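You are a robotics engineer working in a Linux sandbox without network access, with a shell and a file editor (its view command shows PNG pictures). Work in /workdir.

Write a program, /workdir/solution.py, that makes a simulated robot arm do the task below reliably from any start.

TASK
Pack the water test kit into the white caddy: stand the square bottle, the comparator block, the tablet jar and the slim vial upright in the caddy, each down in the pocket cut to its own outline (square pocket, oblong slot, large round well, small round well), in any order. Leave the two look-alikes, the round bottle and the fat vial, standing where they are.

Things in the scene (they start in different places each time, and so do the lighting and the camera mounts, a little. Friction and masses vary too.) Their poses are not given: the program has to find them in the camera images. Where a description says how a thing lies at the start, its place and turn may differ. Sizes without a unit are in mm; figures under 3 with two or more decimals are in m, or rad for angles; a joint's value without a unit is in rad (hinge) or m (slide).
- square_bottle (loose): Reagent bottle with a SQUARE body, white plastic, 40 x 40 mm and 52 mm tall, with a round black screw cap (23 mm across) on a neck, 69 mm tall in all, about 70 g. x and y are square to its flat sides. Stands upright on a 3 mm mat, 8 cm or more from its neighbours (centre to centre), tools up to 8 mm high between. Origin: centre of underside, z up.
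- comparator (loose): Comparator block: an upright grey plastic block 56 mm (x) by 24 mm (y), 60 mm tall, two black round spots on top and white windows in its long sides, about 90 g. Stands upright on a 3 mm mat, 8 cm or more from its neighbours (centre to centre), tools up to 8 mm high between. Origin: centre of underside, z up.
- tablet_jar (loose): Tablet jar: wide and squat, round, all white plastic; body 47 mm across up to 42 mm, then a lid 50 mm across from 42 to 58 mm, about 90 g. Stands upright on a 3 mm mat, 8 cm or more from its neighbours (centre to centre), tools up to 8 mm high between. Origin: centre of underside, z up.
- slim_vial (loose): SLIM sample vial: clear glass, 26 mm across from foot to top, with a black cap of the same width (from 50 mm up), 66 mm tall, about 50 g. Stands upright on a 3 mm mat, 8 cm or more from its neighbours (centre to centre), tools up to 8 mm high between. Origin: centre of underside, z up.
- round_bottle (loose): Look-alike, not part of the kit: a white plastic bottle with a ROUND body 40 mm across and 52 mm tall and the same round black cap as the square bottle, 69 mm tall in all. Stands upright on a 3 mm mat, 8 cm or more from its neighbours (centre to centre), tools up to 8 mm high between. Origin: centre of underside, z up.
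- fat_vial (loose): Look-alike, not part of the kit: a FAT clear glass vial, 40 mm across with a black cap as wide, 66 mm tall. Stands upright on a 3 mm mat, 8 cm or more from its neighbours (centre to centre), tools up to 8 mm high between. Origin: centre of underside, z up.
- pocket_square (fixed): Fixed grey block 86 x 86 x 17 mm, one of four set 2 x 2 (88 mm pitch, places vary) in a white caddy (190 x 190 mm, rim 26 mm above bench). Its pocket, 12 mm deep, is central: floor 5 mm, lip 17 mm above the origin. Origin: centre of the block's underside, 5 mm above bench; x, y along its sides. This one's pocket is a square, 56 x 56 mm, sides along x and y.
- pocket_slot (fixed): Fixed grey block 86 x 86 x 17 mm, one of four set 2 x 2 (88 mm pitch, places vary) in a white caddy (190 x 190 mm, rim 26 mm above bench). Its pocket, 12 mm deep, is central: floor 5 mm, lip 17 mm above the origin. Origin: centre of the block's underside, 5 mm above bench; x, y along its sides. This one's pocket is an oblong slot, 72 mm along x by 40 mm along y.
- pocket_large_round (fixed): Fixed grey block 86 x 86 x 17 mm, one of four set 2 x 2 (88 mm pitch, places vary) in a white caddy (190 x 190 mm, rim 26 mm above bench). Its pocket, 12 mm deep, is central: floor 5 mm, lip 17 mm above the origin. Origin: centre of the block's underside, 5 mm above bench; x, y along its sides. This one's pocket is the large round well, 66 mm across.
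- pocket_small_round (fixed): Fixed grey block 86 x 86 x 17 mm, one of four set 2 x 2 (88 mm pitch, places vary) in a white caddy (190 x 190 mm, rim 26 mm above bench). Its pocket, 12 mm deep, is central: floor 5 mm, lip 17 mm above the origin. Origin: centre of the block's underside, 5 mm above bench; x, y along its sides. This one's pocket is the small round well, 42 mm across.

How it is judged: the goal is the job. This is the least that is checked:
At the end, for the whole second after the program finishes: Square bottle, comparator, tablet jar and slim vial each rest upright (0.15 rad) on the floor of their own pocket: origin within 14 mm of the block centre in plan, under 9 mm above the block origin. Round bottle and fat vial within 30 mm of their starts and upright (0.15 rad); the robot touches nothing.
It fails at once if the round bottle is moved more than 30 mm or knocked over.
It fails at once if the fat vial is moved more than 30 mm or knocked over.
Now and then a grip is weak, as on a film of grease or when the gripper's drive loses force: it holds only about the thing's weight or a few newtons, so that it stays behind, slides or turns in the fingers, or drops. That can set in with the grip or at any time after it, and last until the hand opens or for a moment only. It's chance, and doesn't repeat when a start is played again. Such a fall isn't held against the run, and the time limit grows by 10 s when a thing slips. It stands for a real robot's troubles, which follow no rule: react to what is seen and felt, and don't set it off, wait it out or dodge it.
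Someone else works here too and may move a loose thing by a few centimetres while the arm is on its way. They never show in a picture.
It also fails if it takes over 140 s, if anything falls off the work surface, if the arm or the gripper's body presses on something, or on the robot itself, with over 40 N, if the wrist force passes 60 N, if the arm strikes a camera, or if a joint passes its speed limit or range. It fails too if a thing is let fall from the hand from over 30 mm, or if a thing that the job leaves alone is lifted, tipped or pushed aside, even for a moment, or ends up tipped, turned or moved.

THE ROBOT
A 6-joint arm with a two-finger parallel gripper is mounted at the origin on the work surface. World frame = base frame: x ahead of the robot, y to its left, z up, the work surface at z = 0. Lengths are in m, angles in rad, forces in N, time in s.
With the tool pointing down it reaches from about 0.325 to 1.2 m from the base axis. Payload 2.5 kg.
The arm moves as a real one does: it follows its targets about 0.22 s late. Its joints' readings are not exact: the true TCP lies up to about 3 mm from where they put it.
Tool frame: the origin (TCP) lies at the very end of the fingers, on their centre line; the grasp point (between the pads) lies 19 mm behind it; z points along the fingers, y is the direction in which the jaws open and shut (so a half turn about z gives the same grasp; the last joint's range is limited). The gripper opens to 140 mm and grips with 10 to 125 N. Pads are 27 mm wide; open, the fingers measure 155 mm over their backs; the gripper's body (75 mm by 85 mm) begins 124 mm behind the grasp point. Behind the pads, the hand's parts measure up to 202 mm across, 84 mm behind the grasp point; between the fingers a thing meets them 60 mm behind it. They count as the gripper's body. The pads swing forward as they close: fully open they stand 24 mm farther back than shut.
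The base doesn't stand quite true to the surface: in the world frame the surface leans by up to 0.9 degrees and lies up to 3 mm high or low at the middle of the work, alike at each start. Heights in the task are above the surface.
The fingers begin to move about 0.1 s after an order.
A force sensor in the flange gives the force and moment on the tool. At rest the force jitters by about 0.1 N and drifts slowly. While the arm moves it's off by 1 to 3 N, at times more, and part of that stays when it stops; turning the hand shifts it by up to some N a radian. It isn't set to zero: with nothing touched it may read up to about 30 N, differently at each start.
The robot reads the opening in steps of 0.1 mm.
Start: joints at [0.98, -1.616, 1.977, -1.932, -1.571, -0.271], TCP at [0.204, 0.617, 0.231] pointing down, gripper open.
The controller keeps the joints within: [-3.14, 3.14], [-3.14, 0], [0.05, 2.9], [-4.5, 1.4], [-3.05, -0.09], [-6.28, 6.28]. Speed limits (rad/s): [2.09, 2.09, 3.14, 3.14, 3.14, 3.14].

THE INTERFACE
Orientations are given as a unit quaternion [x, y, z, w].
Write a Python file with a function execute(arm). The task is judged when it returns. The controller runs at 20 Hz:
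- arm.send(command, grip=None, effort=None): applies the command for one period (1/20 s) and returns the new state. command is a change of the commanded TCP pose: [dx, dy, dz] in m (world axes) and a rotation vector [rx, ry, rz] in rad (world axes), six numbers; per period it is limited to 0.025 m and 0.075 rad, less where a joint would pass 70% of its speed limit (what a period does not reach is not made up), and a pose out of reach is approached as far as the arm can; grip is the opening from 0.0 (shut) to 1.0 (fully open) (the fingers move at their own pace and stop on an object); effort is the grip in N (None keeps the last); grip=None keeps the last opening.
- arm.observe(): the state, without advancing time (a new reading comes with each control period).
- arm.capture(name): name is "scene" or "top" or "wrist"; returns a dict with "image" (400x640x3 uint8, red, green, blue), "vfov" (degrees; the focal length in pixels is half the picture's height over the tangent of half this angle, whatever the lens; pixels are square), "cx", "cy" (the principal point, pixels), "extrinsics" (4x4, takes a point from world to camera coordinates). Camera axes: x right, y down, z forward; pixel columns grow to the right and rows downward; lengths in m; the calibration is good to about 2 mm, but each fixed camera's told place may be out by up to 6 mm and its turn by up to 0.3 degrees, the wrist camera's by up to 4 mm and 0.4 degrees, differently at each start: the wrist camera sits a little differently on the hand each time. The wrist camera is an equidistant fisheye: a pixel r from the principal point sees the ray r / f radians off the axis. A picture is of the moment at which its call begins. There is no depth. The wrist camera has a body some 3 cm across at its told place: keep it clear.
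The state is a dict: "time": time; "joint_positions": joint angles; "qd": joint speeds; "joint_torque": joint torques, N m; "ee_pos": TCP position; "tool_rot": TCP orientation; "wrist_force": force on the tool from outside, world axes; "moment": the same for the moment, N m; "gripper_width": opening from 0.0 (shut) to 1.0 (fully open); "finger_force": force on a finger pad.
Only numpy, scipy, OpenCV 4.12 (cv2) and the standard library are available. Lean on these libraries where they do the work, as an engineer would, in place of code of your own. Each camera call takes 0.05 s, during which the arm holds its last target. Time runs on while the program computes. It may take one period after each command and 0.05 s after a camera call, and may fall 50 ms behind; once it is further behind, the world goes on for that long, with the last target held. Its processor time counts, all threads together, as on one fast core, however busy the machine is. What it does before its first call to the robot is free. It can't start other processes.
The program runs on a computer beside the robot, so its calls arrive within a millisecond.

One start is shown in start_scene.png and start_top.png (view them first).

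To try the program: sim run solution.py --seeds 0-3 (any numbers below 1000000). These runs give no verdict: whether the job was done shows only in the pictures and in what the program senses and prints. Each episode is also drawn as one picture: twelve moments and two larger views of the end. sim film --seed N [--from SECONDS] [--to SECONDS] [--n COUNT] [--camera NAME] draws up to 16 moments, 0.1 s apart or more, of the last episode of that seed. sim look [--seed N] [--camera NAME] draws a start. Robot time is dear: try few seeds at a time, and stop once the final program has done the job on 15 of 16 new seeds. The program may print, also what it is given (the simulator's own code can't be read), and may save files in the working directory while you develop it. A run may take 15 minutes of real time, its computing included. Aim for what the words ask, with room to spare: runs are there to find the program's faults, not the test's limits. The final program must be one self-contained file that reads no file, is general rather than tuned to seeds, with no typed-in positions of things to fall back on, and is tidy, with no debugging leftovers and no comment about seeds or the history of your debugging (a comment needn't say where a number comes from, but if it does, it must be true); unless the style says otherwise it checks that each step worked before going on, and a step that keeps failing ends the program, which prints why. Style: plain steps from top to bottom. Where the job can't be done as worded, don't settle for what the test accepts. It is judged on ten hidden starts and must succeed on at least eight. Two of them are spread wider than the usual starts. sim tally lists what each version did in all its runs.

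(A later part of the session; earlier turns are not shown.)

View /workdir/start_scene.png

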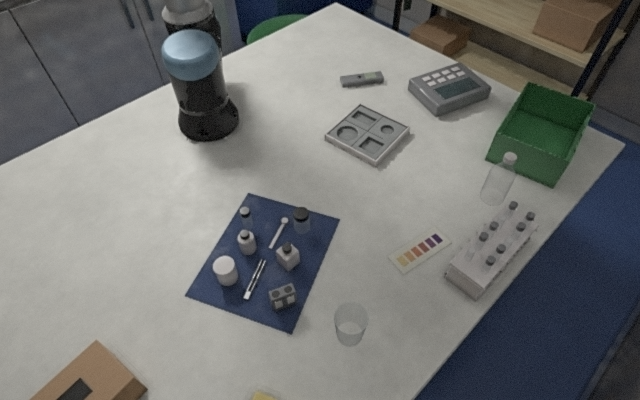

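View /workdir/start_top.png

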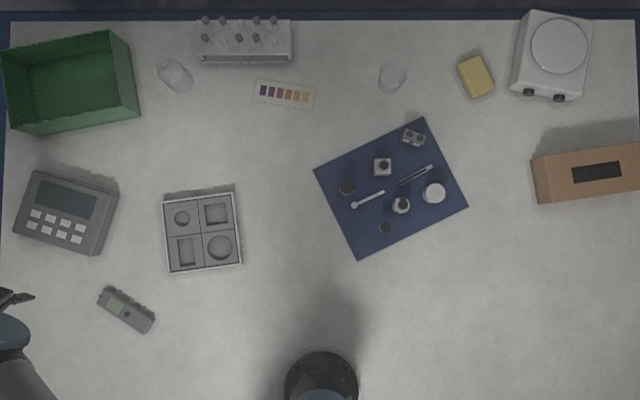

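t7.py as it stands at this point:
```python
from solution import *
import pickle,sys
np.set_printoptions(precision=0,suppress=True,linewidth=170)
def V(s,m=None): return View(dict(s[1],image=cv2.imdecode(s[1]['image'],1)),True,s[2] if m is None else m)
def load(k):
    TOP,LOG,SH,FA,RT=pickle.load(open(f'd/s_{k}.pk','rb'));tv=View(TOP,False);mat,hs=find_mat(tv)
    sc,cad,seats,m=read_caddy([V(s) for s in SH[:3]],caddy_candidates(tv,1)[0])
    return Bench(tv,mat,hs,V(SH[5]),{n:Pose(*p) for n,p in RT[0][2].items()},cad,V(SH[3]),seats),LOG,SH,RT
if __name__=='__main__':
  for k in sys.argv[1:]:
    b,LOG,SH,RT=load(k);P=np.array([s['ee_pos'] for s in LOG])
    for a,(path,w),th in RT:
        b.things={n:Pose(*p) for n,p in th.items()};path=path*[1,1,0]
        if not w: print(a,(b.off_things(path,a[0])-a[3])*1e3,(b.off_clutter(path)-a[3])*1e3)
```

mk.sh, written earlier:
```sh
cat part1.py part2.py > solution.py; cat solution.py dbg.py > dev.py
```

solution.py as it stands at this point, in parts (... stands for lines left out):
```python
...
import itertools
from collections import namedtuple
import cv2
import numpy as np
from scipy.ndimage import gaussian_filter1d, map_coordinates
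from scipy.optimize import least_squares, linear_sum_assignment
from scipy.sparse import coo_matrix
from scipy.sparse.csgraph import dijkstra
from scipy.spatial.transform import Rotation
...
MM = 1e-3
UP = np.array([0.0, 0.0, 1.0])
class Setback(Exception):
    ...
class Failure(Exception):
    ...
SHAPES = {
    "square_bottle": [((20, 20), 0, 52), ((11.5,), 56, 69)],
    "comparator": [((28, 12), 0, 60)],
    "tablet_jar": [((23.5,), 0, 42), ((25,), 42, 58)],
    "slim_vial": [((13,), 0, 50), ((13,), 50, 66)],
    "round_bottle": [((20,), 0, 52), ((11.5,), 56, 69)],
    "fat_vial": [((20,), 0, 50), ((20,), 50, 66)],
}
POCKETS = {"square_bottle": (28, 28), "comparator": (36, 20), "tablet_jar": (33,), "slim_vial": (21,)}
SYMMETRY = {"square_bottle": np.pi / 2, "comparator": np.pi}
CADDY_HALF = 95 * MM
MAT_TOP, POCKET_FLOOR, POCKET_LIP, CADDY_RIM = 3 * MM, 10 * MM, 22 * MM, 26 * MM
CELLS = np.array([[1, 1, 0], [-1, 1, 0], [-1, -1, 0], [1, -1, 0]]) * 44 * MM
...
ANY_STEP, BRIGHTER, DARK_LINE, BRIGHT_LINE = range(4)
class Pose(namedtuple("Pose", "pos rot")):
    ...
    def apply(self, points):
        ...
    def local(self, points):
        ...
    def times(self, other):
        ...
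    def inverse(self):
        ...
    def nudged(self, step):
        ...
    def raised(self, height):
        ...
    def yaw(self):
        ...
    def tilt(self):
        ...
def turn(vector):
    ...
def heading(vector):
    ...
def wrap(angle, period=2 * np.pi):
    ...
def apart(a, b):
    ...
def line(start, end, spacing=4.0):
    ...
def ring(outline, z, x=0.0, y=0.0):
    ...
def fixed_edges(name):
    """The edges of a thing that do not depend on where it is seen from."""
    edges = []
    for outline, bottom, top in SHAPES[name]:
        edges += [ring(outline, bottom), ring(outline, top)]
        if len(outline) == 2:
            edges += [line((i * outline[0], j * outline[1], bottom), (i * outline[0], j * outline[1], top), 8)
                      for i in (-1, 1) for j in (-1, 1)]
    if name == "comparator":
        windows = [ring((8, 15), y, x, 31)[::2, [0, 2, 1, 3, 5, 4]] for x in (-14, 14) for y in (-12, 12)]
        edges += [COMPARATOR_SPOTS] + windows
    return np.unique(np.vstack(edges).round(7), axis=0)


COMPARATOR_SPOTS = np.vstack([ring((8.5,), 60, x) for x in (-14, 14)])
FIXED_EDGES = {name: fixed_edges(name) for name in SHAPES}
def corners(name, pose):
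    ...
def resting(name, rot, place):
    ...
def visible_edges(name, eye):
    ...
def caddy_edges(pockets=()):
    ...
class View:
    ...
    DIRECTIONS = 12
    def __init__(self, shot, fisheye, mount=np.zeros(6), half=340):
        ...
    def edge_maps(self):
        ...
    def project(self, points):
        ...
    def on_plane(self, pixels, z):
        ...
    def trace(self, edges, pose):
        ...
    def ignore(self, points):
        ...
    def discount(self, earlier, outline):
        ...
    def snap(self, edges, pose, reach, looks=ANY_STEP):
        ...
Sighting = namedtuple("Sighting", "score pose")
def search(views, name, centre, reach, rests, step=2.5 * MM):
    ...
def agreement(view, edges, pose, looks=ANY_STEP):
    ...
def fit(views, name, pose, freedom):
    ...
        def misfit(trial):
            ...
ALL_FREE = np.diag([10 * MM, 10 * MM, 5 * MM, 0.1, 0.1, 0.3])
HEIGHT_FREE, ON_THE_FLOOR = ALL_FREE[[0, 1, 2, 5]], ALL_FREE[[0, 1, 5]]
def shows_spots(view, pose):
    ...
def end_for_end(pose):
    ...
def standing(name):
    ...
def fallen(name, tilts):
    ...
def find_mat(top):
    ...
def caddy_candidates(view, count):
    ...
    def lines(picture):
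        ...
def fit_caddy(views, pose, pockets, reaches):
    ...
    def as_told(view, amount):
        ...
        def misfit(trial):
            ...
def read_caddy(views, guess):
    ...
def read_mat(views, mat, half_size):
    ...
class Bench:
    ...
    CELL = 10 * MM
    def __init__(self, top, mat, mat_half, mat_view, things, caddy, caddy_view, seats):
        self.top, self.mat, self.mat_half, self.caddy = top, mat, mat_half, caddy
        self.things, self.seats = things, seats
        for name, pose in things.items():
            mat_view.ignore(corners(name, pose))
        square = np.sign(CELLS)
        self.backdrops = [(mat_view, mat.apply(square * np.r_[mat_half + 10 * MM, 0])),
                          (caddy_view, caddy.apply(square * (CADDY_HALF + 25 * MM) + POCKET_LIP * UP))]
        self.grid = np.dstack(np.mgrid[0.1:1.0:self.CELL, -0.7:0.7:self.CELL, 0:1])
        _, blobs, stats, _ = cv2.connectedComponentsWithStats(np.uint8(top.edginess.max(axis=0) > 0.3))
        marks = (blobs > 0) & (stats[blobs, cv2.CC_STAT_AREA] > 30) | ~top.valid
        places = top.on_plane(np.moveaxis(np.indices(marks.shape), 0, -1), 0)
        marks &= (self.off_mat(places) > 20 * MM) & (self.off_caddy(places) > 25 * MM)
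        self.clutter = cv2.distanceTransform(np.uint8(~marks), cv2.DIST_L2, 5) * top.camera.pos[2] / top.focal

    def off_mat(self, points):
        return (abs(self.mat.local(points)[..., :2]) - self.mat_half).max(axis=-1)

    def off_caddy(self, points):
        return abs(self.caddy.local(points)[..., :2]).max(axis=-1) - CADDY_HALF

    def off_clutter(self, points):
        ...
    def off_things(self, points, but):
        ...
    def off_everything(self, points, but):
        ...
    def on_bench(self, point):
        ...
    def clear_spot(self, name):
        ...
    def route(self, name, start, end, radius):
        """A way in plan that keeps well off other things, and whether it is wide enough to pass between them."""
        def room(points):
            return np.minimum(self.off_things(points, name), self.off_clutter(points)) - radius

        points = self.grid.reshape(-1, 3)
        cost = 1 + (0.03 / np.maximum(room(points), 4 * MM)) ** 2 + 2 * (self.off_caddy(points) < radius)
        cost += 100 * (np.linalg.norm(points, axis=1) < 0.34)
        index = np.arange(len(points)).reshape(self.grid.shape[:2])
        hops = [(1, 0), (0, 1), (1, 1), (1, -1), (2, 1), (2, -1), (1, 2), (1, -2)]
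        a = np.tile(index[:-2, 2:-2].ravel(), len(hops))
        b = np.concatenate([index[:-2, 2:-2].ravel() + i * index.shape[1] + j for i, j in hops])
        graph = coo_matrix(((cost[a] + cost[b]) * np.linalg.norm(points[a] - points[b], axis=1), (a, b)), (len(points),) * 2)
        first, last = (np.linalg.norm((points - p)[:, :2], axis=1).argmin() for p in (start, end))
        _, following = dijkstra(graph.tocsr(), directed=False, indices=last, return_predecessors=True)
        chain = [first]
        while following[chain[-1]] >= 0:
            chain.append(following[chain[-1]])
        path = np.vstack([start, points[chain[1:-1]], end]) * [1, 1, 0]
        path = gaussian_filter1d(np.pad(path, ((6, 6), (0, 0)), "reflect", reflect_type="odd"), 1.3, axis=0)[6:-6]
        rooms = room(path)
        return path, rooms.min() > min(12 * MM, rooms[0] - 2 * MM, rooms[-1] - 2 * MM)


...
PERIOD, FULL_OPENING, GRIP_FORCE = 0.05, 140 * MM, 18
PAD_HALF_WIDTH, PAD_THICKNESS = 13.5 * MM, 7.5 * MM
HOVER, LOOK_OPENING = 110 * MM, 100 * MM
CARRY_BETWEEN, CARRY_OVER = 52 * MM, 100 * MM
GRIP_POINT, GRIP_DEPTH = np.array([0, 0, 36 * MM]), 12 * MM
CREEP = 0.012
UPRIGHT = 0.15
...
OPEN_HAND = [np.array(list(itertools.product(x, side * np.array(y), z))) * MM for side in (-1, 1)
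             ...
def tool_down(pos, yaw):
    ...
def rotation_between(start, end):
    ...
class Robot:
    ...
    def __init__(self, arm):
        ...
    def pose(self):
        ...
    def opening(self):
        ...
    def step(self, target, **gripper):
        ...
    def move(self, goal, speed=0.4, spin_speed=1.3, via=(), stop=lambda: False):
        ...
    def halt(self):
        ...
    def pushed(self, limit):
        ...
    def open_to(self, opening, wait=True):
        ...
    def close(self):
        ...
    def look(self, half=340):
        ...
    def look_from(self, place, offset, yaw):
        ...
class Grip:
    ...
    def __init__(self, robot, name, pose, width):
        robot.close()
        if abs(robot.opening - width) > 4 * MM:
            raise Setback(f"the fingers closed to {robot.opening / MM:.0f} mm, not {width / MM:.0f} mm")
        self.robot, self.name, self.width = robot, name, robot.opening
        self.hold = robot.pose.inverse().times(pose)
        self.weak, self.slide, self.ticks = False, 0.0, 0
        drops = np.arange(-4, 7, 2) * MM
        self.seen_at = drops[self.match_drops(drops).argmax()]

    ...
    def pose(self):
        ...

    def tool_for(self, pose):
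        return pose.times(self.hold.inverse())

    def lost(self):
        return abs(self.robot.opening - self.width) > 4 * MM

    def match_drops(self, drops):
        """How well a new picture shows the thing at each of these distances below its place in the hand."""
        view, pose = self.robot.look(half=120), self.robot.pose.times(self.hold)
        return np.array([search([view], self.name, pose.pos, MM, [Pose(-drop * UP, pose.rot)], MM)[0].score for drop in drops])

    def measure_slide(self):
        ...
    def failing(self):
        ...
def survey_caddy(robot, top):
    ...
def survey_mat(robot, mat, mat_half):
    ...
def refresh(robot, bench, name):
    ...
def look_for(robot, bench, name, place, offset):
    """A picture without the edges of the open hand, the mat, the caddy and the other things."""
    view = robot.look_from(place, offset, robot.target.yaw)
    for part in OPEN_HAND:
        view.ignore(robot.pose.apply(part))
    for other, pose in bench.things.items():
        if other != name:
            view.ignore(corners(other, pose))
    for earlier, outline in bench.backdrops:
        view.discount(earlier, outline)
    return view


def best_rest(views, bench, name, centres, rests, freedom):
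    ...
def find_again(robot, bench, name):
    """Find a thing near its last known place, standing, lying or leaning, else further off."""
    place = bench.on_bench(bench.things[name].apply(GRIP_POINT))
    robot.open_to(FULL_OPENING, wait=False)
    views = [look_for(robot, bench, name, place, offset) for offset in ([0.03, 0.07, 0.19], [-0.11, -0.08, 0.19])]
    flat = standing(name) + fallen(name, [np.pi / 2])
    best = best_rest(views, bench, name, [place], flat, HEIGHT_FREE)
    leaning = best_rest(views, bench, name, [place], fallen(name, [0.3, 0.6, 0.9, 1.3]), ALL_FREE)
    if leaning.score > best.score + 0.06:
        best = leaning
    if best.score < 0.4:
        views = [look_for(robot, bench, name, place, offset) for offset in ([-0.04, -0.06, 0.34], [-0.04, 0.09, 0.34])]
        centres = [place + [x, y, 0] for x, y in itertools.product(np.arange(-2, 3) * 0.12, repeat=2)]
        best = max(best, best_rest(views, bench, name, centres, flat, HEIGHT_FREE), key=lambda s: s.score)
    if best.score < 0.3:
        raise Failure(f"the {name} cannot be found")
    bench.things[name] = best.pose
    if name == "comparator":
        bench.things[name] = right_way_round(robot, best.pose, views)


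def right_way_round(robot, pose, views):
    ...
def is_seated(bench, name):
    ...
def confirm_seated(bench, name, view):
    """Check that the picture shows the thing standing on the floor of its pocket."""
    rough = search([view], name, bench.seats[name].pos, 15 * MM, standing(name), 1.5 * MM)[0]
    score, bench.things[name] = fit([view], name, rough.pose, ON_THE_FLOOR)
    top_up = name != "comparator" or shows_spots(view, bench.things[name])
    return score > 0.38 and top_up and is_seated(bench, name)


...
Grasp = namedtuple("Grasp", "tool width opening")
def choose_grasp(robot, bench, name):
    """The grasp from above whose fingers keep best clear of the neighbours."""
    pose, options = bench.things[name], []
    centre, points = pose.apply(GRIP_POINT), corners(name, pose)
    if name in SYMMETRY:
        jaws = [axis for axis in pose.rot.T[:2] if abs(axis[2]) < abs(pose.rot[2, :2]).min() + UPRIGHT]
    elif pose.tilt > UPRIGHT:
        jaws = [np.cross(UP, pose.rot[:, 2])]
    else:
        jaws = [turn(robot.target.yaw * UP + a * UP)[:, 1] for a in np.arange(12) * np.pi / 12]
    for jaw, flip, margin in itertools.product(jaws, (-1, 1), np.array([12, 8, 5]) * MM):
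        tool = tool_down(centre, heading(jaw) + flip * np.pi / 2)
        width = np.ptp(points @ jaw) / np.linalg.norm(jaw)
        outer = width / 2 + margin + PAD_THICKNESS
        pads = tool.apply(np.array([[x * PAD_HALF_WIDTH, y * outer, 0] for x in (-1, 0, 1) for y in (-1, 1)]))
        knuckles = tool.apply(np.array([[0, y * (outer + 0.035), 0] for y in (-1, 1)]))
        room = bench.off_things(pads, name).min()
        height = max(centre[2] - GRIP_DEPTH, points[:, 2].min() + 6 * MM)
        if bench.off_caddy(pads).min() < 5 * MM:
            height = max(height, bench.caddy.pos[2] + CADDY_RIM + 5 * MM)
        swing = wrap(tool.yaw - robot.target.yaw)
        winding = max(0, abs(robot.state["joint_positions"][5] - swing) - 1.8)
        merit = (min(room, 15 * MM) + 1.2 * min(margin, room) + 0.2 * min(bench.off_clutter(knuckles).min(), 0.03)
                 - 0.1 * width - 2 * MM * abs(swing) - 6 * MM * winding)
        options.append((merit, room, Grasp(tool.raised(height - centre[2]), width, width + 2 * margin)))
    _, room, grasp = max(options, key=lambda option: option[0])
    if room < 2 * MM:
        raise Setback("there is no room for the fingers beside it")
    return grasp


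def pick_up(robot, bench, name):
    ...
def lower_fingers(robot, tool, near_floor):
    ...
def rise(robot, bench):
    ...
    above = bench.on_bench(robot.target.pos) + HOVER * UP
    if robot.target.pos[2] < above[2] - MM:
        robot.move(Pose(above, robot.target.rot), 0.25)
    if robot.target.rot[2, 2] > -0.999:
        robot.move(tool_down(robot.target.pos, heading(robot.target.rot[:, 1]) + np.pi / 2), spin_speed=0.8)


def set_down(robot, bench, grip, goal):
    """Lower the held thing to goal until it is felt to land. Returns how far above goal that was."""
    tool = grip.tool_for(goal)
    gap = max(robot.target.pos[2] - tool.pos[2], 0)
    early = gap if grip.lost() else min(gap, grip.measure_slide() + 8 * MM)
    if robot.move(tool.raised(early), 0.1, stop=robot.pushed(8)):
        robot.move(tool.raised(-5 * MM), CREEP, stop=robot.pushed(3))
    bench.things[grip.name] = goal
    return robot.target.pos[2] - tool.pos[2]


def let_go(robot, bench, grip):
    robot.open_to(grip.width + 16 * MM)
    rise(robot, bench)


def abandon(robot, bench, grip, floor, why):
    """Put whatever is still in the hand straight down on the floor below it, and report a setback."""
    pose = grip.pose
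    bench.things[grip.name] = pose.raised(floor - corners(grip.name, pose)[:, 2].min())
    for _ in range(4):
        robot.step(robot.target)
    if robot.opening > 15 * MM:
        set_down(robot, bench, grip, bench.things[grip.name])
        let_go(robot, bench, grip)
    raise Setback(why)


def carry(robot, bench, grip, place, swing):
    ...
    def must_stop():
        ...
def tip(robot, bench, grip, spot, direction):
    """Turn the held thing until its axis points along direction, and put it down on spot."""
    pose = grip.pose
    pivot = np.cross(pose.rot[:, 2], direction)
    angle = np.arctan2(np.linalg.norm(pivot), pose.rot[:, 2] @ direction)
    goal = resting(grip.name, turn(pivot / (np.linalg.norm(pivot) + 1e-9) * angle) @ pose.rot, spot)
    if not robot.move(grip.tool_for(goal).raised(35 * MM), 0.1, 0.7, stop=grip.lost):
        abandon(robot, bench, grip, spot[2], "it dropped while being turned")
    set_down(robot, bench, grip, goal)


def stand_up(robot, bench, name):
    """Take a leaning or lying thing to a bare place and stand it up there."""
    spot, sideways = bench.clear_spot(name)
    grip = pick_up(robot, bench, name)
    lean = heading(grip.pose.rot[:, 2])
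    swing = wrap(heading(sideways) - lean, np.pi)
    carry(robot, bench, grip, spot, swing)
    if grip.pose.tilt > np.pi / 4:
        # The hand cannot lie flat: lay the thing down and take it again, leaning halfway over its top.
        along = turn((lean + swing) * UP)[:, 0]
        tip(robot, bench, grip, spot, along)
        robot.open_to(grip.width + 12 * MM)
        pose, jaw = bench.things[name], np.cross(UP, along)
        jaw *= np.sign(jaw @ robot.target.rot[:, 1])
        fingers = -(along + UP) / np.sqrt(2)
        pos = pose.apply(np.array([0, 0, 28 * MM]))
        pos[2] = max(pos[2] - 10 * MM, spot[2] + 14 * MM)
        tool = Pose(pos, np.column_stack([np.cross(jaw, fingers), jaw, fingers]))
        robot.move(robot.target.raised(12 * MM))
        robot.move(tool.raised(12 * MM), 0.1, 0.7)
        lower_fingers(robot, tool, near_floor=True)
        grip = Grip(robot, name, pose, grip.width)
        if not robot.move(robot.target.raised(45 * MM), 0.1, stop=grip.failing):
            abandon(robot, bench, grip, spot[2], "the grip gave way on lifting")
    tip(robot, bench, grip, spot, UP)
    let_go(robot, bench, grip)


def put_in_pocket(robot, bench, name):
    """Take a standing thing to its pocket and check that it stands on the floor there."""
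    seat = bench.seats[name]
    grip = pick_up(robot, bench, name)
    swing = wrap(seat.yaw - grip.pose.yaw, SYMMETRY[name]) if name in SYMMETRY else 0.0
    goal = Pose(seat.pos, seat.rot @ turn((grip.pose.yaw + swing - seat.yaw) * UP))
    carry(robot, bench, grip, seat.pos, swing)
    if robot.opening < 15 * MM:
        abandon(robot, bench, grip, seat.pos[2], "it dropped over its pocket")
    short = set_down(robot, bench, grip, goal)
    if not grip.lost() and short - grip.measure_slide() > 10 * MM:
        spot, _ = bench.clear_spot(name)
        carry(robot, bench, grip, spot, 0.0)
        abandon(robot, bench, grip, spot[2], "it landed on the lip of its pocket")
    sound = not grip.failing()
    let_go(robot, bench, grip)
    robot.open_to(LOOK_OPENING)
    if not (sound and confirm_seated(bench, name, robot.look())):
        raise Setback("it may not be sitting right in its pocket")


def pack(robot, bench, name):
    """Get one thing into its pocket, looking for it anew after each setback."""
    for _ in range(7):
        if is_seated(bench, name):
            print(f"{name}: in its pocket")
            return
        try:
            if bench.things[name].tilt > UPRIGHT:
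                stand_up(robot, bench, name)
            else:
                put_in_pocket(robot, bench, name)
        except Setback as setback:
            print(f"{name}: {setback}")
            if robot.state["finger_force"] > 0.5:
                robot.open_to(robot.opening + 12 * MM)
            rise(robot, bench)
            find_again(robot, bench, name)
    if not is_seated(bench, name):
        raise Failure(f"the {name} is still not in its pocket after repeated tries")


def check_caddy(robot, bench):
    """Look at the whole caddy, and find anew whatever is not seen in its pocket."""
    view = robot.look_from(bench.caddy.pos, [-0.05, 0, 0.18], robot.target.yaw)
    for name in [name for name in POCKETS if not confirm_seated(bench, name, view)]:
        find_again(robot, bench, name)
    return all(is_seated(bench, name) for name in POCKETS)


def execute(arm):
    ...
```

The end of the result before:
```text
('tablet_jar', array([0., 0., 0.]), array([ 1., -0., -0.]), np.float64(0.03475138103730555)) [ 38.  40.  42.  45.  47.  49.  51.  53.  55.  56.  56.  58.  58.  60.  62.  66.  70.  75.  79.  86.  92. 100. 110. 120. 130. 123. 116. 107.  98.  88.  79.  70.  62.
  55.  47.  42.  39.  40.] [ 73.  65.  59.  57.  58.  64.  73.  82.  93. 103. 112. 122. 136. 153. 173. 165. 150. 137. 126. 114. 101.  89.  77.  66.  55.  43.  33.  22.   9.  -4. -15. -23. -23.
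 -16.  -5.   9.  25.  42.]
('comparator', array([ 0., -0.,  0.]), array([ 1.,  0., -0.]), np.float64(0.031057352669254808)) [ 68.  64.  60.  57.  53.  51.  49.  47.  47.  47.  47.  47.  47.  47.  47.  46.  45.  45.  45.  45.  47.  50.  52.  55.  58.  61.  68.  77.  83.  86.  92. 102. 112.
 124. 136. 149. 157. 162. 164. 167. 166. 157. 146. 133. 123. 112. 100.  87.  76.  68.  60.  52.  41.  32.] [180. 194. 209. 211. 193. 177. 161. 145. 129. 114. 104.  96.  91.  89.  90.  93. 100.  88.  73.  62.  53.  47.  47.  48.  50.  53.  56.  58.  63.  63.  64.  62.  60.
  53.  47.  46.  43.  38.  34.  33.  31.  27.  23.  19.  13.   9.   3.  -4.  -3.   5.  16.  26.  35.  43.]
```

```bash
cd /workdir; python3 - <<'E'
s=open('part2.py').read()
def rep(a,b):
    global s
    assert s.count(a)==1,a
    s=s.replace(a,b)
a=s.index("        _, blobs, stats");b=s.index("    def off_mat")
s=s[:a]+'''        self.clutter = self.map_clutter()

    def map_clutter(self):
        """The distance from the nearest outline in the top picture that is not the mat, the caddy or their shadows."""
        top = self.top
        places = top.on_plane(np.moveaxis(np.indices(top.valid.shape), 0, -1), 0)
        away = np.minimum(self.off_mat(places), self.off_caddy(places))
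        _, blobs, stats, _ = cv2.connectedComponentsWithStats(np.uint8((top.edginess.max(axis=0) > 0.3) & (away > 22 * MM)))
        marks = (blobs > 0) & (stats[blobs, cv2.CC_STAT_AREA] > 30) & np.isin(blobs, blobs[away > 50 * MM])
        return cv2.distanceTransform(np.uint8(top.valid & ~marks), cv2.DIST_L2, 5) * top.camera.pos[2] / top.focal

    def discount_backdrops(self, view):
        """Fade the edges of the mat, its tools and the caddy from a picture."""
        for earlier, outline in self.backdrops:
            view.discount(earlier, outline)
        return view

'''+s[b:]
rep('''    for earlier, outline in bench.backdrops:
        view.discount(earlier, outline)
    return view
''','''    return bench.discount_backdrops(view)
''')
a=s.index("    views = [look_for(robot, bench, name, place, offset) for offset in ([0.03");b=s.index('    if name == "comparator":\n        bench.things')
s=s[:a]+'''    flat, best = standing(name) + fallen(name, [np.pi / 2]), Sighting(0, None)
    for offsets in (([0.03, 0.07, 0.19], [-0.11, -0.08, 0.19]), ([0.02, -0.04, 0.14], [-0.1, 0.08, 0.14])):
        views = [look_for(robot, bench, name, place, offset) for offset in offsets]
        leaning = best_rest(views, bench, name, [place], fallen(name, [0.3, 0.6, 0.9, 1.3]), ALL_FREE)
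        best = max(best, best_rest(views, bench, name, [place], flat, HEIGHT_FREE),
                   Sighting(leaning.score - 0.06, leaning.pose), key=lambda s: s.score)
        if best.score > 0.35:
            break
    else:
        views = [look_for(robot, bench, name, place, offset) for offset in ([-0.04, -0.06, 0.34], [-0.04, 0.09, 0.34])]
        centres = [place + [x, y, 0] for x, y in itertools.product(np.arange(-2, 3) * 0.12, repeat=2)]
        far = best_rest(views, bench, name, centres, flat, HEIGHT_FREE)
        if far.score > max(0.36, best.score + 0.08):
            best = far
    if best.score < 0.23:
        raise Failure(f"the {name} cannot be found")
    bench.things[name] = best.pose
'''+s[b:]
rep('''            raise Setback(f"the fingers closed to {robot.opening / MM:.0f} mm, not {width / MM:.0f} mm")
''','''            why = f"the fingers closed to {robot.opening / MM:.0f} mm, not {width / MM:.0f} mm"
            robot.open_to(max(robot.opening, width) + 10 * MM)
            raise Setback(why)
''')
rep('''            if robot.state["finger_force"] > 0.5:
                robot.open_to(robot.opening + 12 * MM)
''','')
rep('''    early = gap if grip.lost() else min(gap, grip.measure_slide() + 8 * MM)
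    if robot.move(tool.raised(early), 0.1, stop=robot.pushed(8)):
        robot.move(tool.raised(-5 * MM), CREEP, stop=robot.pushed(3))
''','''    if not grip.lost():
        near, bumped = tool.raised(min(gap, grip.measure_slide() + 8 * MM)), robot.pushed(8)
        if not robot.move(near, 0.07, stop=lambda: bumped() or grip.lost()):
            robot.move(robot.target.raised(3 * MM))
    landed = robot.pushed(3)
    robot.move(tool.raised(-5 * MM), CREEP, stop=lambda: landed() or grip.empty())
''')
rep('''    def match_drops''','''    def empty(self):
        return self.robot.opening < 12 * MM

    def match_drops''')
rep("    if robot.opening > 15 * MM:\n","    if not grip.empty():\n")
rep('''    if robot.opening < 15 * MM:
        abandon(robot, bench, grip, seat.pos[2], "it dropped over its pocket")
''','')
rep('''def let_go(robot, bench, grip):
    robot.open_to(grip.width + 16 * MM)
''','''def let_go(robot, bench, grip):
    if not grip.empty():
        robot.open_to(max(grip.width, robot.opening) + 16 * MM)
''')
rep("[[0, y * (outer + 0.035), 0] for y in (-1, 1)]","[[0, y, 0] for y in (-0.08, -0.055, 0.055, 0.08)]")
rep("0.2 * min(bench.off_clutter(knuckles)","0.4 * min(bench.off_clutter(knuckles)")
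rep("self.off_clutter(points)) - radius","self.off_clutter(points) - 15 * MM) - radius")
rep("(0.03 / np.maximum","(0.025 / np.maximum")
rep('''    tip(robot, bench, grip, spot, UP)
    let_go(robot, bench, grip)
''','''    tip(robot, bench, grip, spot, UP)
    let_go(robot, bench, grip)
''')
rep('''    set_down(robot, bench, grip, goal)


def stand_up''','''    set_down(robot, bench, grip, goal)
    if grip.lost():
        let_go(robot, bench, grip)
        raise Setback("it slipped while being put down")


def stand_up''')
open('part2.py','w').write(s)
E
sh mk.sh; wc -l solution.py; cat > t8.py <<'E'
from t7 import *
import glob
np.set_printoptions(precision=2)
for f in sorted(glob.glob('d/s_*')):
    b,LOG,SH,RT=load(f[4:-3]);out=[]
    def sc(v): return np.array([fit([v],n,search([v],n,b.seats[n].pos,15*MM,standing(n),1.5*MM)[0].pose,ON_THE_FLOOR).score for n in POCKETS])
    k=-1 if 'x' else 0
    print(f,'full',sc(V(SH[-1])),sc(b.discount_backdrops(V(SH[-1]))),'empty',sc(V(SH[1],SH[-1][2])),sc(b.discount_backdrops(V(SH[1],SH[-1][2]))),end=' ')
    for a,(path,w),th in RT:
        b.things={n:Pose(*p) for n,p in th.items()};p,w=b.route(*a);print(int(w),round(float(b.off_things(p,a[0]).min()-a[3])*1e3),end='; ')
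    print()
E
python3 t8.py
```

```text
1068 solution.py
d/s_0.419_0.250.pk full [0.78 0.65 0.72 0.59] [0.57 0.49 0.52 0.5 ] empty [0.38 0.36 0.5  0.55] [0.15 0.14 0.23 0.27] 1 60; 1 27; 1 32; 1 45; 
d/s_0.451_-0.263.pk full [0.61 0.65 0.7  0.61] [0.43 0.4  0.44 0.34] empty [0.28 0.47 0.62 0.49] [0.15 0.14 0.26 0.31] 1 41; 1 38; 1 45; 1 33; 
d/s_0.452_0.196.pk full [0.72 0.7  0.75 0.55] [0.51 0.51 0.5  0.42] empty [0.34 0.36 0.58 0.44] [0.18 0.15 0.17 0.21] 1 71; 1 44; 1 23; 1 32; 
d/s_0.452_0.234.pk full [0.71 0.67 0.88 0.51] [0.48 0.49 0.49 0.38] empty [0.35 0.29 0.63 0.38] [0.11 0.12 0.23 0.18] 1 54; 1 34; 1 38; 1 29; 
d/s_0.457_0.236.pk full [0.74 0.53 0.93 0.49] [0.59 0.37 0.46 0.43] empty [0.35 0.26 0.6  0.32] [0.12 0.15 0.21 0.18] 1 67; 1 17; 1 24; 1 31; 
d/s_0.504_-0.167.pk full [0.67 0.53 0.67 0.53] [0.43 0.35 0.54 0.41] empty [0.36 0.31 0.59 0.33] [0.13 0.13 0.21 0.17] 1 65; 1 26; 1 33; 1 34; 1 35; 
d/s_0.562_-0.142.pk full [0.71 0.71 0.75 0.39] [0.47 0.51 0.5  0.33] empty [0.42 0.38 0.57 0.35] [0.16 0.13 0.24 0.2 ] 1 69; 1 40; 1 36; 1 37; 
d/s_0.599_0.190.pk full [0.71 0.61 0.93 0.53] [0.51 0.45 0.55 0.4 ] empty [0.37 0.48 0.67 0.45] [0.12 0.18 0.26 0.22] 1 39; 1 42; 1 35; 1 24;
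```

```bash
cd /workdir; python3 - <<'E'
s=open('part2.py').read()
def rep(a,b):
    global s
    assert s.count(a)==1,a
    s=s.replace(a,b)
rep("score > 0.38 and top_up","score > 0.32 and top_up")
rep("confirm_seated(bench, name, robot.look())","confirm_seated(bench, name, bench.discount_backdrops(robot.look()))")
rep("view = robot.look_from(bench.caddy.pos, [-0.05, 0, 0.18], robot.target.yaw)","view = bench.discount_backdrops(robot.look_from(bench.caddy.pos, [-0.05, 0, 0.18], robot.target.yaw))")
open('part2.py','w').write(s)
E
sh mk.sh; sed -n 1,420p solution.py
```

```bash
cd /workdir; sed -n '420,$p' solution.py | grep -c '' ; awk 'length>125{print FILENAME": "FNR": "length}' solution.py; python3 -m pyflakes solution.py
```

```text
"""Pack the water test kit into its caddy.

The top camera finds the mat, the caddy and the clutter. The wrist camera then
measures each thing by fitting a model of its edges to the pictures. The steps
of the job are at the end of the file, with execute() last.
"""
import itertools
from collections import namedtuple

import cv2
import numpy as np
from scipy.ndimage import gaussian_filter1d, map_coordinates
from scipy.optimize import least_squares, linear_sum_assignment
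from scipy.sparse import coo_matrix
from scipy.sparse.csgraph import dijkstra
from scipy.spatial.transform import Rotation

cv2.setNumThreads(1)
MM = 1e-3
UP = np.array([0.0, 0.0, 1.0])

class Setback(Exception):
    """A step did not work, but may after a fresh look."""


class Failure(Exception):
    """The job cannot go on."""


# ---------------------------------------------------------------- shapes

# An outline is (radius,) or (half length, half width). A thing is a stack of
# prisms, each (outline, bottom, top). All in mm.
SHAPES = {
    "square_bottle": [((20, 20), 0, 52), ((11.5,), 56, 69)],
    "comparator": [((28, 12), 0, 60)],
    "tablet_jar": [((23.5,), 0, 42), ((25,), 42, 58)],
    "slim_vial": [((13,), 0, 50), ((13,), 50, 66)],
    "round_bottle": [((20,), 0, 52), ((11.5,), 56, 69)],
    "fat_vial": [((20,), 0, 50), ((20,), 50, 66)],
}
POCKETS = {"square_bottle": (28, 28), "comparator": (36, 20), "tablet_jar": (33,), "slim_vial": (21,)}
SYMMETRY = {"square_bottle": np.pi / 2, "comparator": np.pi}
CADDY_HALF = 95 * MM
MAT_TOP, POCKET_FLOOR, POCKET_LIP, CADDY_RIM = 3 * MM, 10 * MM, 22 * MM, 26 * MM
CELLS = np.array([[1, 1, 0], [-1, 1, 0], [-1, -1, 0], [1, -1, 0]]) * 44 * MM

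# How an edge looks from its left to its right.
ANY_STEP, BRIGHTER, DARK_LINE, BRIGHT_LINE = range(4)


class Pose(namedtuple("Pose", "pos rot")):
    """A position and a 3 x 3 rotation matrix."""

    def apply(self, points):
        return points @ self.rot.T + self.pos

    def local(self, points):
        return (points - self.pos) @ self.rot

    def times(self, other):
        return Pose(self.apply(other.pos), self.rot @ other.rot)

    def inverse(self):
        return Pose(-self.pos @ self.rot, self.rot.T)

    def nudged(self, step):
        """Shifted by step[:3] and turned in place by step[3:], both in world axes."""
        return Pose(self.pos + step[:3], turn(step[3:]) @ self.rot)

    def raised(self, height):
        return Pose(self.pos + height * UP, self.rot)

    @property
    def yaw(self):
        return heading(self.rot[:, 0])

    @property
    def tilt(self):
        return np.arccos(np.clip(self.rot[2, 2], -1, 1))


def turn(vector):
    return cv2.Rodrigues(np.asarray(vector, float))[0]


def heading(vector):
    return np.arctan2(vector[1], vector[0])


def wrap(angle, period=2 * np.pi):
    return (angle + period / 2) % period - period / 2


def apart(a, b):
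    return np.hypot(*(a.pos - b.pos)[:2])


def line(start, end, spacing=4.0):
    """Points (m) and tangents along a segment given in mm."""
    start, span = np.array(start, float), np.subtract(end, start)
    count = max(2, int(np.linalg.norm(span) / spacing))
    along = (np.arange(count)[:, None] + 0.5) / count
    return np.c_[(start + along * span) * MM, np.tile(span / np.linalg.norm(span), (count, 1))]


def ring(outline, z, x=0.0, y=0.0):
    """Points (m) and anticlockwise tangents round an outline given in mm."""
    if len(outline) == 2:
        corners = [(x + i * outline[0], y + j * outline[1], z) for i, j in ((1, 1), (-1, 1), (-1, -1), (1, -1))]
        return np.vstack([line(corners[k - 1], corners[k]) for k in range(4)])
    a = np.linspace(0, 2 * np.pi, int(12 + outline[0]), endpoint=False)
    points = np.c_[x + outline[0] * np.cos(a), y + outline[0] * np.sin(a), z + 0 * a]
    return np.c_[points * MM, -np.sin(a), np.cos(a), 0 * a]


def fixed_edges(name):
    """The edges of a thing that do not depend on where it is seen from."""
    edges = []
    for outline, bottom, top in SHAPES[name]:
        edges += [ring(outline, bottom), ring(outline, top)]
        if len(outline) == 2:
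            edges += [line((i * outline[0], j * outline[1], bottom), (i * outline[0], j * outline[1], top), 8)
                      for i in (-1, 1) for j in (-1, 1)]
    if name == "comparator":
        windows = [ring((8, 15), y, x, 31)[::2, [0, 2, 1, 3, 5, 4]] for x in (-14, 14) for y in (-12, 12)]
        edges += [COMPARATOR_SPOTS] + windows
    return np.unique(np.vstack(edges).round(7), axis=0)


COMPARATOR_SPOTS = np.vstack([ring((8.5,), 60, x) for x in (-14, 14)])
FIXED_EDGES = {name: fixed_edges(name) for name in SHAPES}


def corners(name, pose):
    """Points that span a thing at the given pose."""
    return pose.apply(FIXED_EDGES[name][:, :3])


def resting(name, rot, place):
    """The pose of a thing turned by rot, with its middle over place and its lowest point at its height."""
    points = FIXED_EDGES[name][:, :3] @ rot.T
    return Pose(place - np.r_[30 * MM * rot[:2, 2], points[:, 2].min()], rot)


def visible_edges(name, eye):
    """The edges of a thing seen from the point eye, all in the thing's own frame."""
    edges = [FIXED_EDGES[name]]
    for outline, bottom, top in SHAPES[name]:
        if len(outline) == 1 and np.hypot(*eye[:2]) > 1.5 * outline[0] * MM:
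            spread = np.arccos(outline[0] * MM / np.hypot(*eye[:2]))
            for a in np.arctan2(eye[1], eye[0]) + np.array([-spread, spread]):
                x, y = outline[0] * np.cos(a), outline[0] * np.sin(a)
                edges.append(line((x, y, bottom), (x, y, top), 6))
    edges = np.vstack(edges)
    rays = eye - edges[:, :3]
    rays /= np.linalg.norm(rays, axis=1, keepdims=True)
    x, y, z = (edges[:, :3] / MM + np.array([2, 5, 9, 14, 20, 30, 45])[:, None, None] * rays).T
    hidden = np.zeros(len(edges), bool)
    for outline, bottom, top in SHAPES[name]:
        depth = outline[0] - np.hypot(x, y) if len(outline) == 1 else np.minimum(outline[0] - abs(x), outline[1] - abs(y))
        hidden |= ((depth > 0.2) & (z > bottom + 0.2) & (z < top - 0.2)).any(axis=1)
    return edges[~hidden]


def caddy_edges(pockets=()):
    """Rim, seams and the lips of the given (cell, outline) pockets, with their looks."""
    parts = [(ring((92.5, 92.5), CADDY_RIM / MM)[::2], BRIGHT_LINE),
             (line((-84, 0, POCKET_LIP / MM), (84, 0, POCKET_LIP / MM)), DARK_LINE),
             (line((0, -84, POCKET_LIP / MM), (0, 84, POCKET_LIP / MM)), DARK_LINE)]
    parts += [(ring(outline, POCKET_LIP / MM, *cell[:2] / MM), BRIGHTER) for cell, outline in pockets]
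    return np.vstack([e for e, _ in parts]), np.concatenate([[look] * len(e) for e, look in parts])


# ---------------------------------------------------------------- pictures

class View:
    """A picture redrawn as if its camera looked straight down, rows along x and columns along y."""

    DIRECTIONS = 12

    def __init__(self, shot, fisheye, mount=np.zeros(6), half=340):
        told = Pose(shot["extrinsics"][:3, 3], shot["extrinsics"][:3, :3]).inverse()
        self.camera = told.times(Pose(mount[:3], turn(mount[3:])))
        self.focal = shot["image"].shape[0] / 2 / np.tan(np.radians(shot["vfov"]) / 2)
        self.half = half
        axis = self.camera.rot[:, 2]
        self.centre = self.half + self.focal * axis[:2] / axis[2]
        rows, cols = np.indices((2 * self.half, 2 * self.half), np.float32)
        rays = np.dstack([rows - np.float32(self.centre[0]), cols - np.float32(self.centre[1]),
                          np.full_like(rows, -self.focal)])
        x, y, z = cv2.split(cv2.transform(rays, self.camera.rot.T))
        radius = np.hypot(x, y) + 1e-6
        scale = self.focal * (np.arctan2(radius, z) / radius if fisheye else 1 / z)
        u, v = (np.float32(x * scale + shot["cx"]), np.float32(y * scale + shot["cy"]))
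        colour = cv2.remap(shot["image"], u, v, cv2.INTER_CUBIC, borderMode=cv2.BORDER_REPLICATE)
        self.valid = (u > 2) & (v > 2) & (u < shot["image"].shape[1] - 3) & (v < shot["image"].shape[0] - 3)
        self.valid[[0, -1]] = self.valid[:, [0, -1]] = False
        red, green, blue = cv2.split(np.log(cv2.GaussianBlur(np.float32(colour), (0, 0), 0.7) + 20))
        self.light = (red + green + blue) / 3
        self.tint = cv2.GaussianBlur(blue - red, (0, 0), 0.7) * 1.5
        self.faint = 2.0 / np.maximum(cv2.blur(np.exp(self.light), (7, 7)), 80)  # the slope of a barely clear edge
        self.edginess = self.edge_maps()

    def edge_maps(self):
        """For each direction, how clearly (0 to 1) an edge runs that way at each pixel."""
        a = b = total = 0
        for channel in (self.light, self.tint):
            gx, gy = (cv2.Sobel(channel, cv2.CV_32F, i, 1 - i, scale=1 / 8) for i in (0, 1))
            a, b, total = a + gy * gy - gx * gx, b - 2 * gx * gy, total + gx * gx + gy * gy
        weight = self.valid / (total + self.faint ** 2)
        a, b = a * weight, b * weight
        angles = np.arange(self.DIRECTIONS) * 2 * np.pi / self.DIRECTIONS
        return np.stack([np.maximum(cv2.addWeighted(a, np.cos(t), b, np.sin(t), 0), 0) ** 2 for t in angles])

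    def project(self, points):
        offset = points - self.camera.pos
        return self.centre - self.focal * offset[..., :2] / offset[..., 2:]

    def on_plane(self, pixels, z):
        xy = self.camera.pos[:2] + (pixels - self.centre) * (self.camera.pos[2] - z) / self.focal
        return np.concatenate([xy, np.full_like(xy[..., :1], z)], axis=-1)

    def trace(self, edges, pose):
        """Pixels and unit tangents of model edges in this picture."""
        pixels = self.project(pose.apply(edges[:, :3]))
        tangents = self.project(pose.apply(edges[:, :3] + MM * edges[:, 3:])) - pixels
        return pixels, tangents / (np.linalg.norm(tangents, axis=1, keepdims=True) + 1e-9)

    def ignore(self, points):
        """Wipe out the edges of something already accounted for, which the given points span."""
        covered = np.zeros_like(self.valid, np.uint8)
        cv2.fillConvexPoly(covered, cv2.convexHull(np.int32(self.project(points)[:, ::-1])), 1)
        self.edginess[:, cv2.dilate(covered, np.ones((5, 5))) > 0] = 0

    def discount(self, earlier, outline):
        """Fade the edges that an earlier picture already showed inside a level outline."""
        z = outline[0, 2]
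        origin, unit = self.project(earlier.on_plane(np.array([[0.0, 0.0], [1.0, 1.0]]), z))
        warp = np.c_[np.diag(unit - origin), origin[::-1]]
        inside = cv2.fillConvexPoly(np.zeros_like(self.light), np.int32(self.project(outline)[:, ::-1]), 1)
        for now, before in zip(self.edginess, earlier.edginess):
            now *= 1 - inside * cv2.warpAffine(cv2.dilate(before, np.ones((3, 3))), warp, now.shape)

    def snap(self, edges, pose, reach, looks=ANY_STEP):
        """Look up to reach pixels to either side of each model edge point for the real edge.

        Returns the pixels found, the normals, and a weight from 0 to 1 for each.
        """
        pixels, tangents = self.trace(edges, pose)
        normals = np.c_[tangents[:, 1], -tangents[:, 0]]
        steps = np.arange(-reach - 4, reach + 4.1, 0.25)
        where = (pixels[:, None] + steps[:, None] * normals[:, None]).transpose(2, 0, 1)
        light, tint = (map_coordinates(c, where, order=1, mode="nearest") for c in (self.light, self.tint))
        slope, tint_slope = (4 * gaussian_filter1d(c, 2, order=1) for c in (light, tint))
        bend = 16 * gaussian_filter1d(light, 4, order=2, truncate=6)
        strength = np.choose(np.reshape(looks, (-1, 1)), [np.hypot(slope, tint_slope), slope, bend, -bend])
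        peak = (strength >= np.roll(strength, 1, 1)) & (strength > np.roll(strength, -1, 1)) & (abs(steps) <= reach)
        strength = np.maximum(strength, 0) * peak
        faint = map_coordinates(self.faint, pixels.T, order=0, mode="nearest")[:, None]
        weight = strength ** 2 / (strength ** 2 + (0.8 * faint) ** 2)
        best = np.argmax(np.sqrt(strength) * weight * np.exp(-0.5 * (steps / reach) ** 2), axis=1)
        inside = map_coordinates(self.valid.view(np.uint8), pixels.T, order=0)
        return pixels + steps[best, None] * normals, normals, weight[np.arange(len(best)), best] * inside


# ---------------------------------------------------------------- finding things

Sighting = namedtuple("Sighting", "score pose")


def search(views, name, centre, reach, rests, step=2.5 * MM):
    """Best match of a thing over a square of places round centre, for each way of resting."""
    grid = np.arange(-reach, reach + step / 2, step)
    found = []
    for rest in rests:
        pose, total = Pose(centre + rest.pos, rest.rot), 0
        for view in views:
            edges = visible_edges(name, pose.local(view.camera.pos))
            pixels, tangents = view.trace(edges, pose)
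            scale = view.focal / (view.camera.pos[2] - pose.apply(edges[:, :3])[:, 2])
            size = 2 * view.half
            at = np.clip(pixels[..., None] + scale[:, None, None] * grid + 0.5, 0, size - 1).astype(np.int32)
            way = np.rint(np.arctan2(tangents[:, 1], tangents[:, 0]) / np.pi * view.DIRECTIONS) % view.DIRECTIONS
            rows = (way.astype(np.int32)[:, None] * size + at[:, 0]) * size
            total = total + view.edginess.take(rows[:, :, None] + at[:, 1, None, :]).mean(axis=0)
        i, j = np.unravel_index(np.argmax(total), total.shape)
        found.append(Sighting(total[i, j] / len(views), Pose(pose.pos + [grid[i], grid[j], 0], pose.rot)))
    return sorted(found, key=lambda s: -s.score)


def agreement(view, edges, pose, looks=ANY_STEP):
    """How much (0 to 1) of the model's edges the picture shows right where the model has them."""
    pixels, tangents = view.trace(edges, pose)
    found, _, weight = view.snap(edges, pose, 2, looks)
    way = np.rint(np.arctan2(tangents[:, 1], tangents[:, 0]) / np.pi * view.DIRECTIONS) % view.DIRECTIONS
    along = map_coordinates(view.edginess, np.c_[way, found].T, order=1) if np.all(looks == ANY_STEP) else 1
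    return np.mean(np.sqrt(weight * along) * np.exp(-0.5 * np.sum((found - pixels) ** 2, axis=1) / 1.2 ** 2))


def fit(views, name, pose, freedom):
    """Pull a thing's edges onto the pictures. Each row of freedom is one likely step of the pose."""
    freedom, amount = np.asarray(freedom), np.zeros(len(freedom))
    for reach in (4, 2.5, 1.5):
        now, matches = pose.nudged(amount @ freedom), []
        for view in views:
            edges = visible_edges(name, now.local(view.camera.pos))
            matches.append((view, edges[:, :3], *view.snap(edges, now, reach)))

        def misfit(trial):
            moved = pose.nudged(trial @ freedom)
            return np.concatenate([np.sum((view.project(moved.apply(points)) - found) * normals, axis=1) * weight
                                   for view, points, found, normals, weight in matches] + [trial])

        amount = least_squares(misfit, amount, loss="cauchy", f_scale=0.7, max_nfev=6).x
    pose = pose.nudged(amount @ freedom)
    score = np.mean([agreement(v, visible_edges(name, pose.local(v.camera.pos)), pose) for v in views])
    return Sighting(score, pose)


ALL_FREE = np.diag([10 * MM, 10 * MM, 5 * MM, 0.1, 0.1, 0.3])
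HEIGHT_FREE, ON_THE_FLOOR = ALL_FREE[[0, 1, 2, 5]], ALL_FREE[[0, 1, 5]]


def shows_spots(view, pose):
    """Are the comparator's two black spots where this pose has its top?"""
    spots = COMPARATOR_SPOTS[:, :3].reshape(2, -1, 3)
    middles = spots.mean(axis=1, keepdims=True)
    inside, outside = (map_coordinates(view.light, view.project(pose.apply(points.reshape(-1, 3))).T, order=1)
                       for points in (middles + 0.4 * (spots - middles), np.linspace([0, -9, 60], [0, 9, 60], 9) * MM))
    return abs(np.median(outside) - np.median(inside)) > 0.1


def end_for_end(pose):
    """The comparator in the same place with its top and bottom swapped."""
    return pose.times(Pose(60 * MM * UP, turn([np.pi, 0, 0])))


def standing(name):
    """The distinct ways a thing can stand."""
    return [Pose(np.zeros(3), turn(a * UP)) for a in np.arange(0, SYMMETRY.get(name, 0.1) - 0.01, np.pi / 18)]


def fallen(name, tilts):
    """The ways a thing can lean or lie at the given tilts."""
    spins = (0, np.pi / 2) if name == "comparator" else (0,)
    return [resting(name, turn(way * UP) @ turn([0, tilt, 0]) @ turn(spin * UP), np.zeros(3))
            for tilt in tilts for way in np.linspace(0, 2 * np.pi, 36 if tilt > 1 else 16, endpoint=False)
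            for spin in spins]


def find_mat(top):
    """The blue mat's pose, x along its long side, and its half sizes."""
    blue = cv2.morphologyEx(np.uint8((top.tint > np.median(top.tint[top.valid]) + 0.17) & top.valid), cv2.MORPH_OPEN, np.ones((3, 3)))
    best = None
    for contour in cv2.findContours(blue, cv2.RETR_EXTERNAL, cv2.CHAIN_APPROX_SIMPLE)[0]:
        xy = top.on_plane(contour[:, 0, ::-1].astype(float), MAT_TOP)[:, :2]
        centre, size, angle = cv2.minAreaRect(np.float32(xy))
        area = cv2.contourArea(np.float32(xy))
        if 0.15 < min(size) and max(size) < 0.5 and area > 0.6 * size[0] * size[1] and (not best or area > best[0]):
            yaw = np.radians(angle) + (np.pi / 2 if size[1] > size[0] else 0)
            best = area, Pose(np.r_[centre, MAT_TOP], turn(yaw * UP)), np.array([max(size), min(size)]) / 2
    if not best:
        raise Failure("the top camera shows no mat")
    return best[1:]


def caddy_candidates(view, count):
    """The places where the picture looks most like the caddy's bright rim and dark seams."""
    mm_per_pixel = (view.camera.pos[2] - CADDY_RIM) / view.focal / MM
    fine = 2 / mm_per_pixel

    def lines(picture):
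        return cv2.GaussianBlur(picture, (0, 0), 0.7 * fine) - cv2.GaussianBlur(picture, (0, 0), 2.2 * fine)

    picture = np.clip(lines(view.light), -0.05, 0.05) * view.valid
    half = int(100 / mm_per_pixel)
    x, y = (np.indices((2 * half + 1,) * 2) - half) * mm_per_pixel
    yaws, scores = np.radians(np.arange(0, 90, 3)), []
    for yaw in yaws:
        a, b = abs(x * np.cos(yaw) + y * np.sin(yaw)), abs(y * np.cos(yaw) - x * np.sin(yaw))
        out = np.maximum(a, b)
        template = np.exp(-((out - 93) / 2.5) ** 2) - np.exp(-((out - 88) / 2.5) ** 2)
        template -= 2 * np.exp(-(np.minimum(a, b) / 2) ** 2) * (out < 87)
        template = lines(np.float32(template))
        scores.append(cv2.filter2D(picture, -1, template / abs(template).sum()))
    scores = np.array(scores)
    best, poses = scores.max(axis=0), []
    for _ in range(count):
        col, row = cv2.minMaxLoc(best)[3]
        x, y, _ = view.on_plane(np.array([row, col], float), CADDY_RIM)
        poses.append(Pose(np.array([x, y, 0]), turn(yaws[scores[:, row, col].argmax()] * UP)))
        cv2.circle(best, (col, row), half, 0, -1)
    return poses


def fit_caddy(views, pose, pockets, reaches):
    """Fit the caddy's pose, and with it the error of the wrist camera's told mount."""
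    edges, looks = caddy_edges(pockets)
    spread = np.array([20 * MM, 20 * MM, 5 * MM, 0.01, 0.01, 0.1] + [3 * MM, 3 * MM, 1 * MM] + [0.004] * 3)

    def as_told(view, amount):
        step = amount * spread
        true_camera = view.camera.times(Pose(step[6:9], turn(step[9:])))
        return view.camera.times(true_camera.inverse()).times(pose.nudged(step[:6]))

    amount = np.zeros(12)
    for reach in reaches:
        matches = [(view, *view.snap(edges, as_told(view, amount), reach, looks)) for view in views]

        def misfit(trial):
            return np.concatenate([np.sum((view.trace(edges, as_told(view, trial))[0] - found) * normals, axis=1) * weight
                                   for view, found, normals, weight in matches] + [2 * trial])

        amount = least_squares(misfit, amount, loss="cauchy", f_scale=max(0.7, reach / 4), max_nfev=8).x
    return pose.nudged((amount * spread)[:6]), (amount * spread)[6:], [as_told(view, amount) for view in views]


def read_caddy(views, guess):
    """Returns a score, the caddy's pose, each item's seat on its pocket floor, and the camera mount error."""
```

```text
649
solution.py: 354: 134
solution.py: 441: 127
solution.py: 679: 127
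solution.py: 705: 128
```

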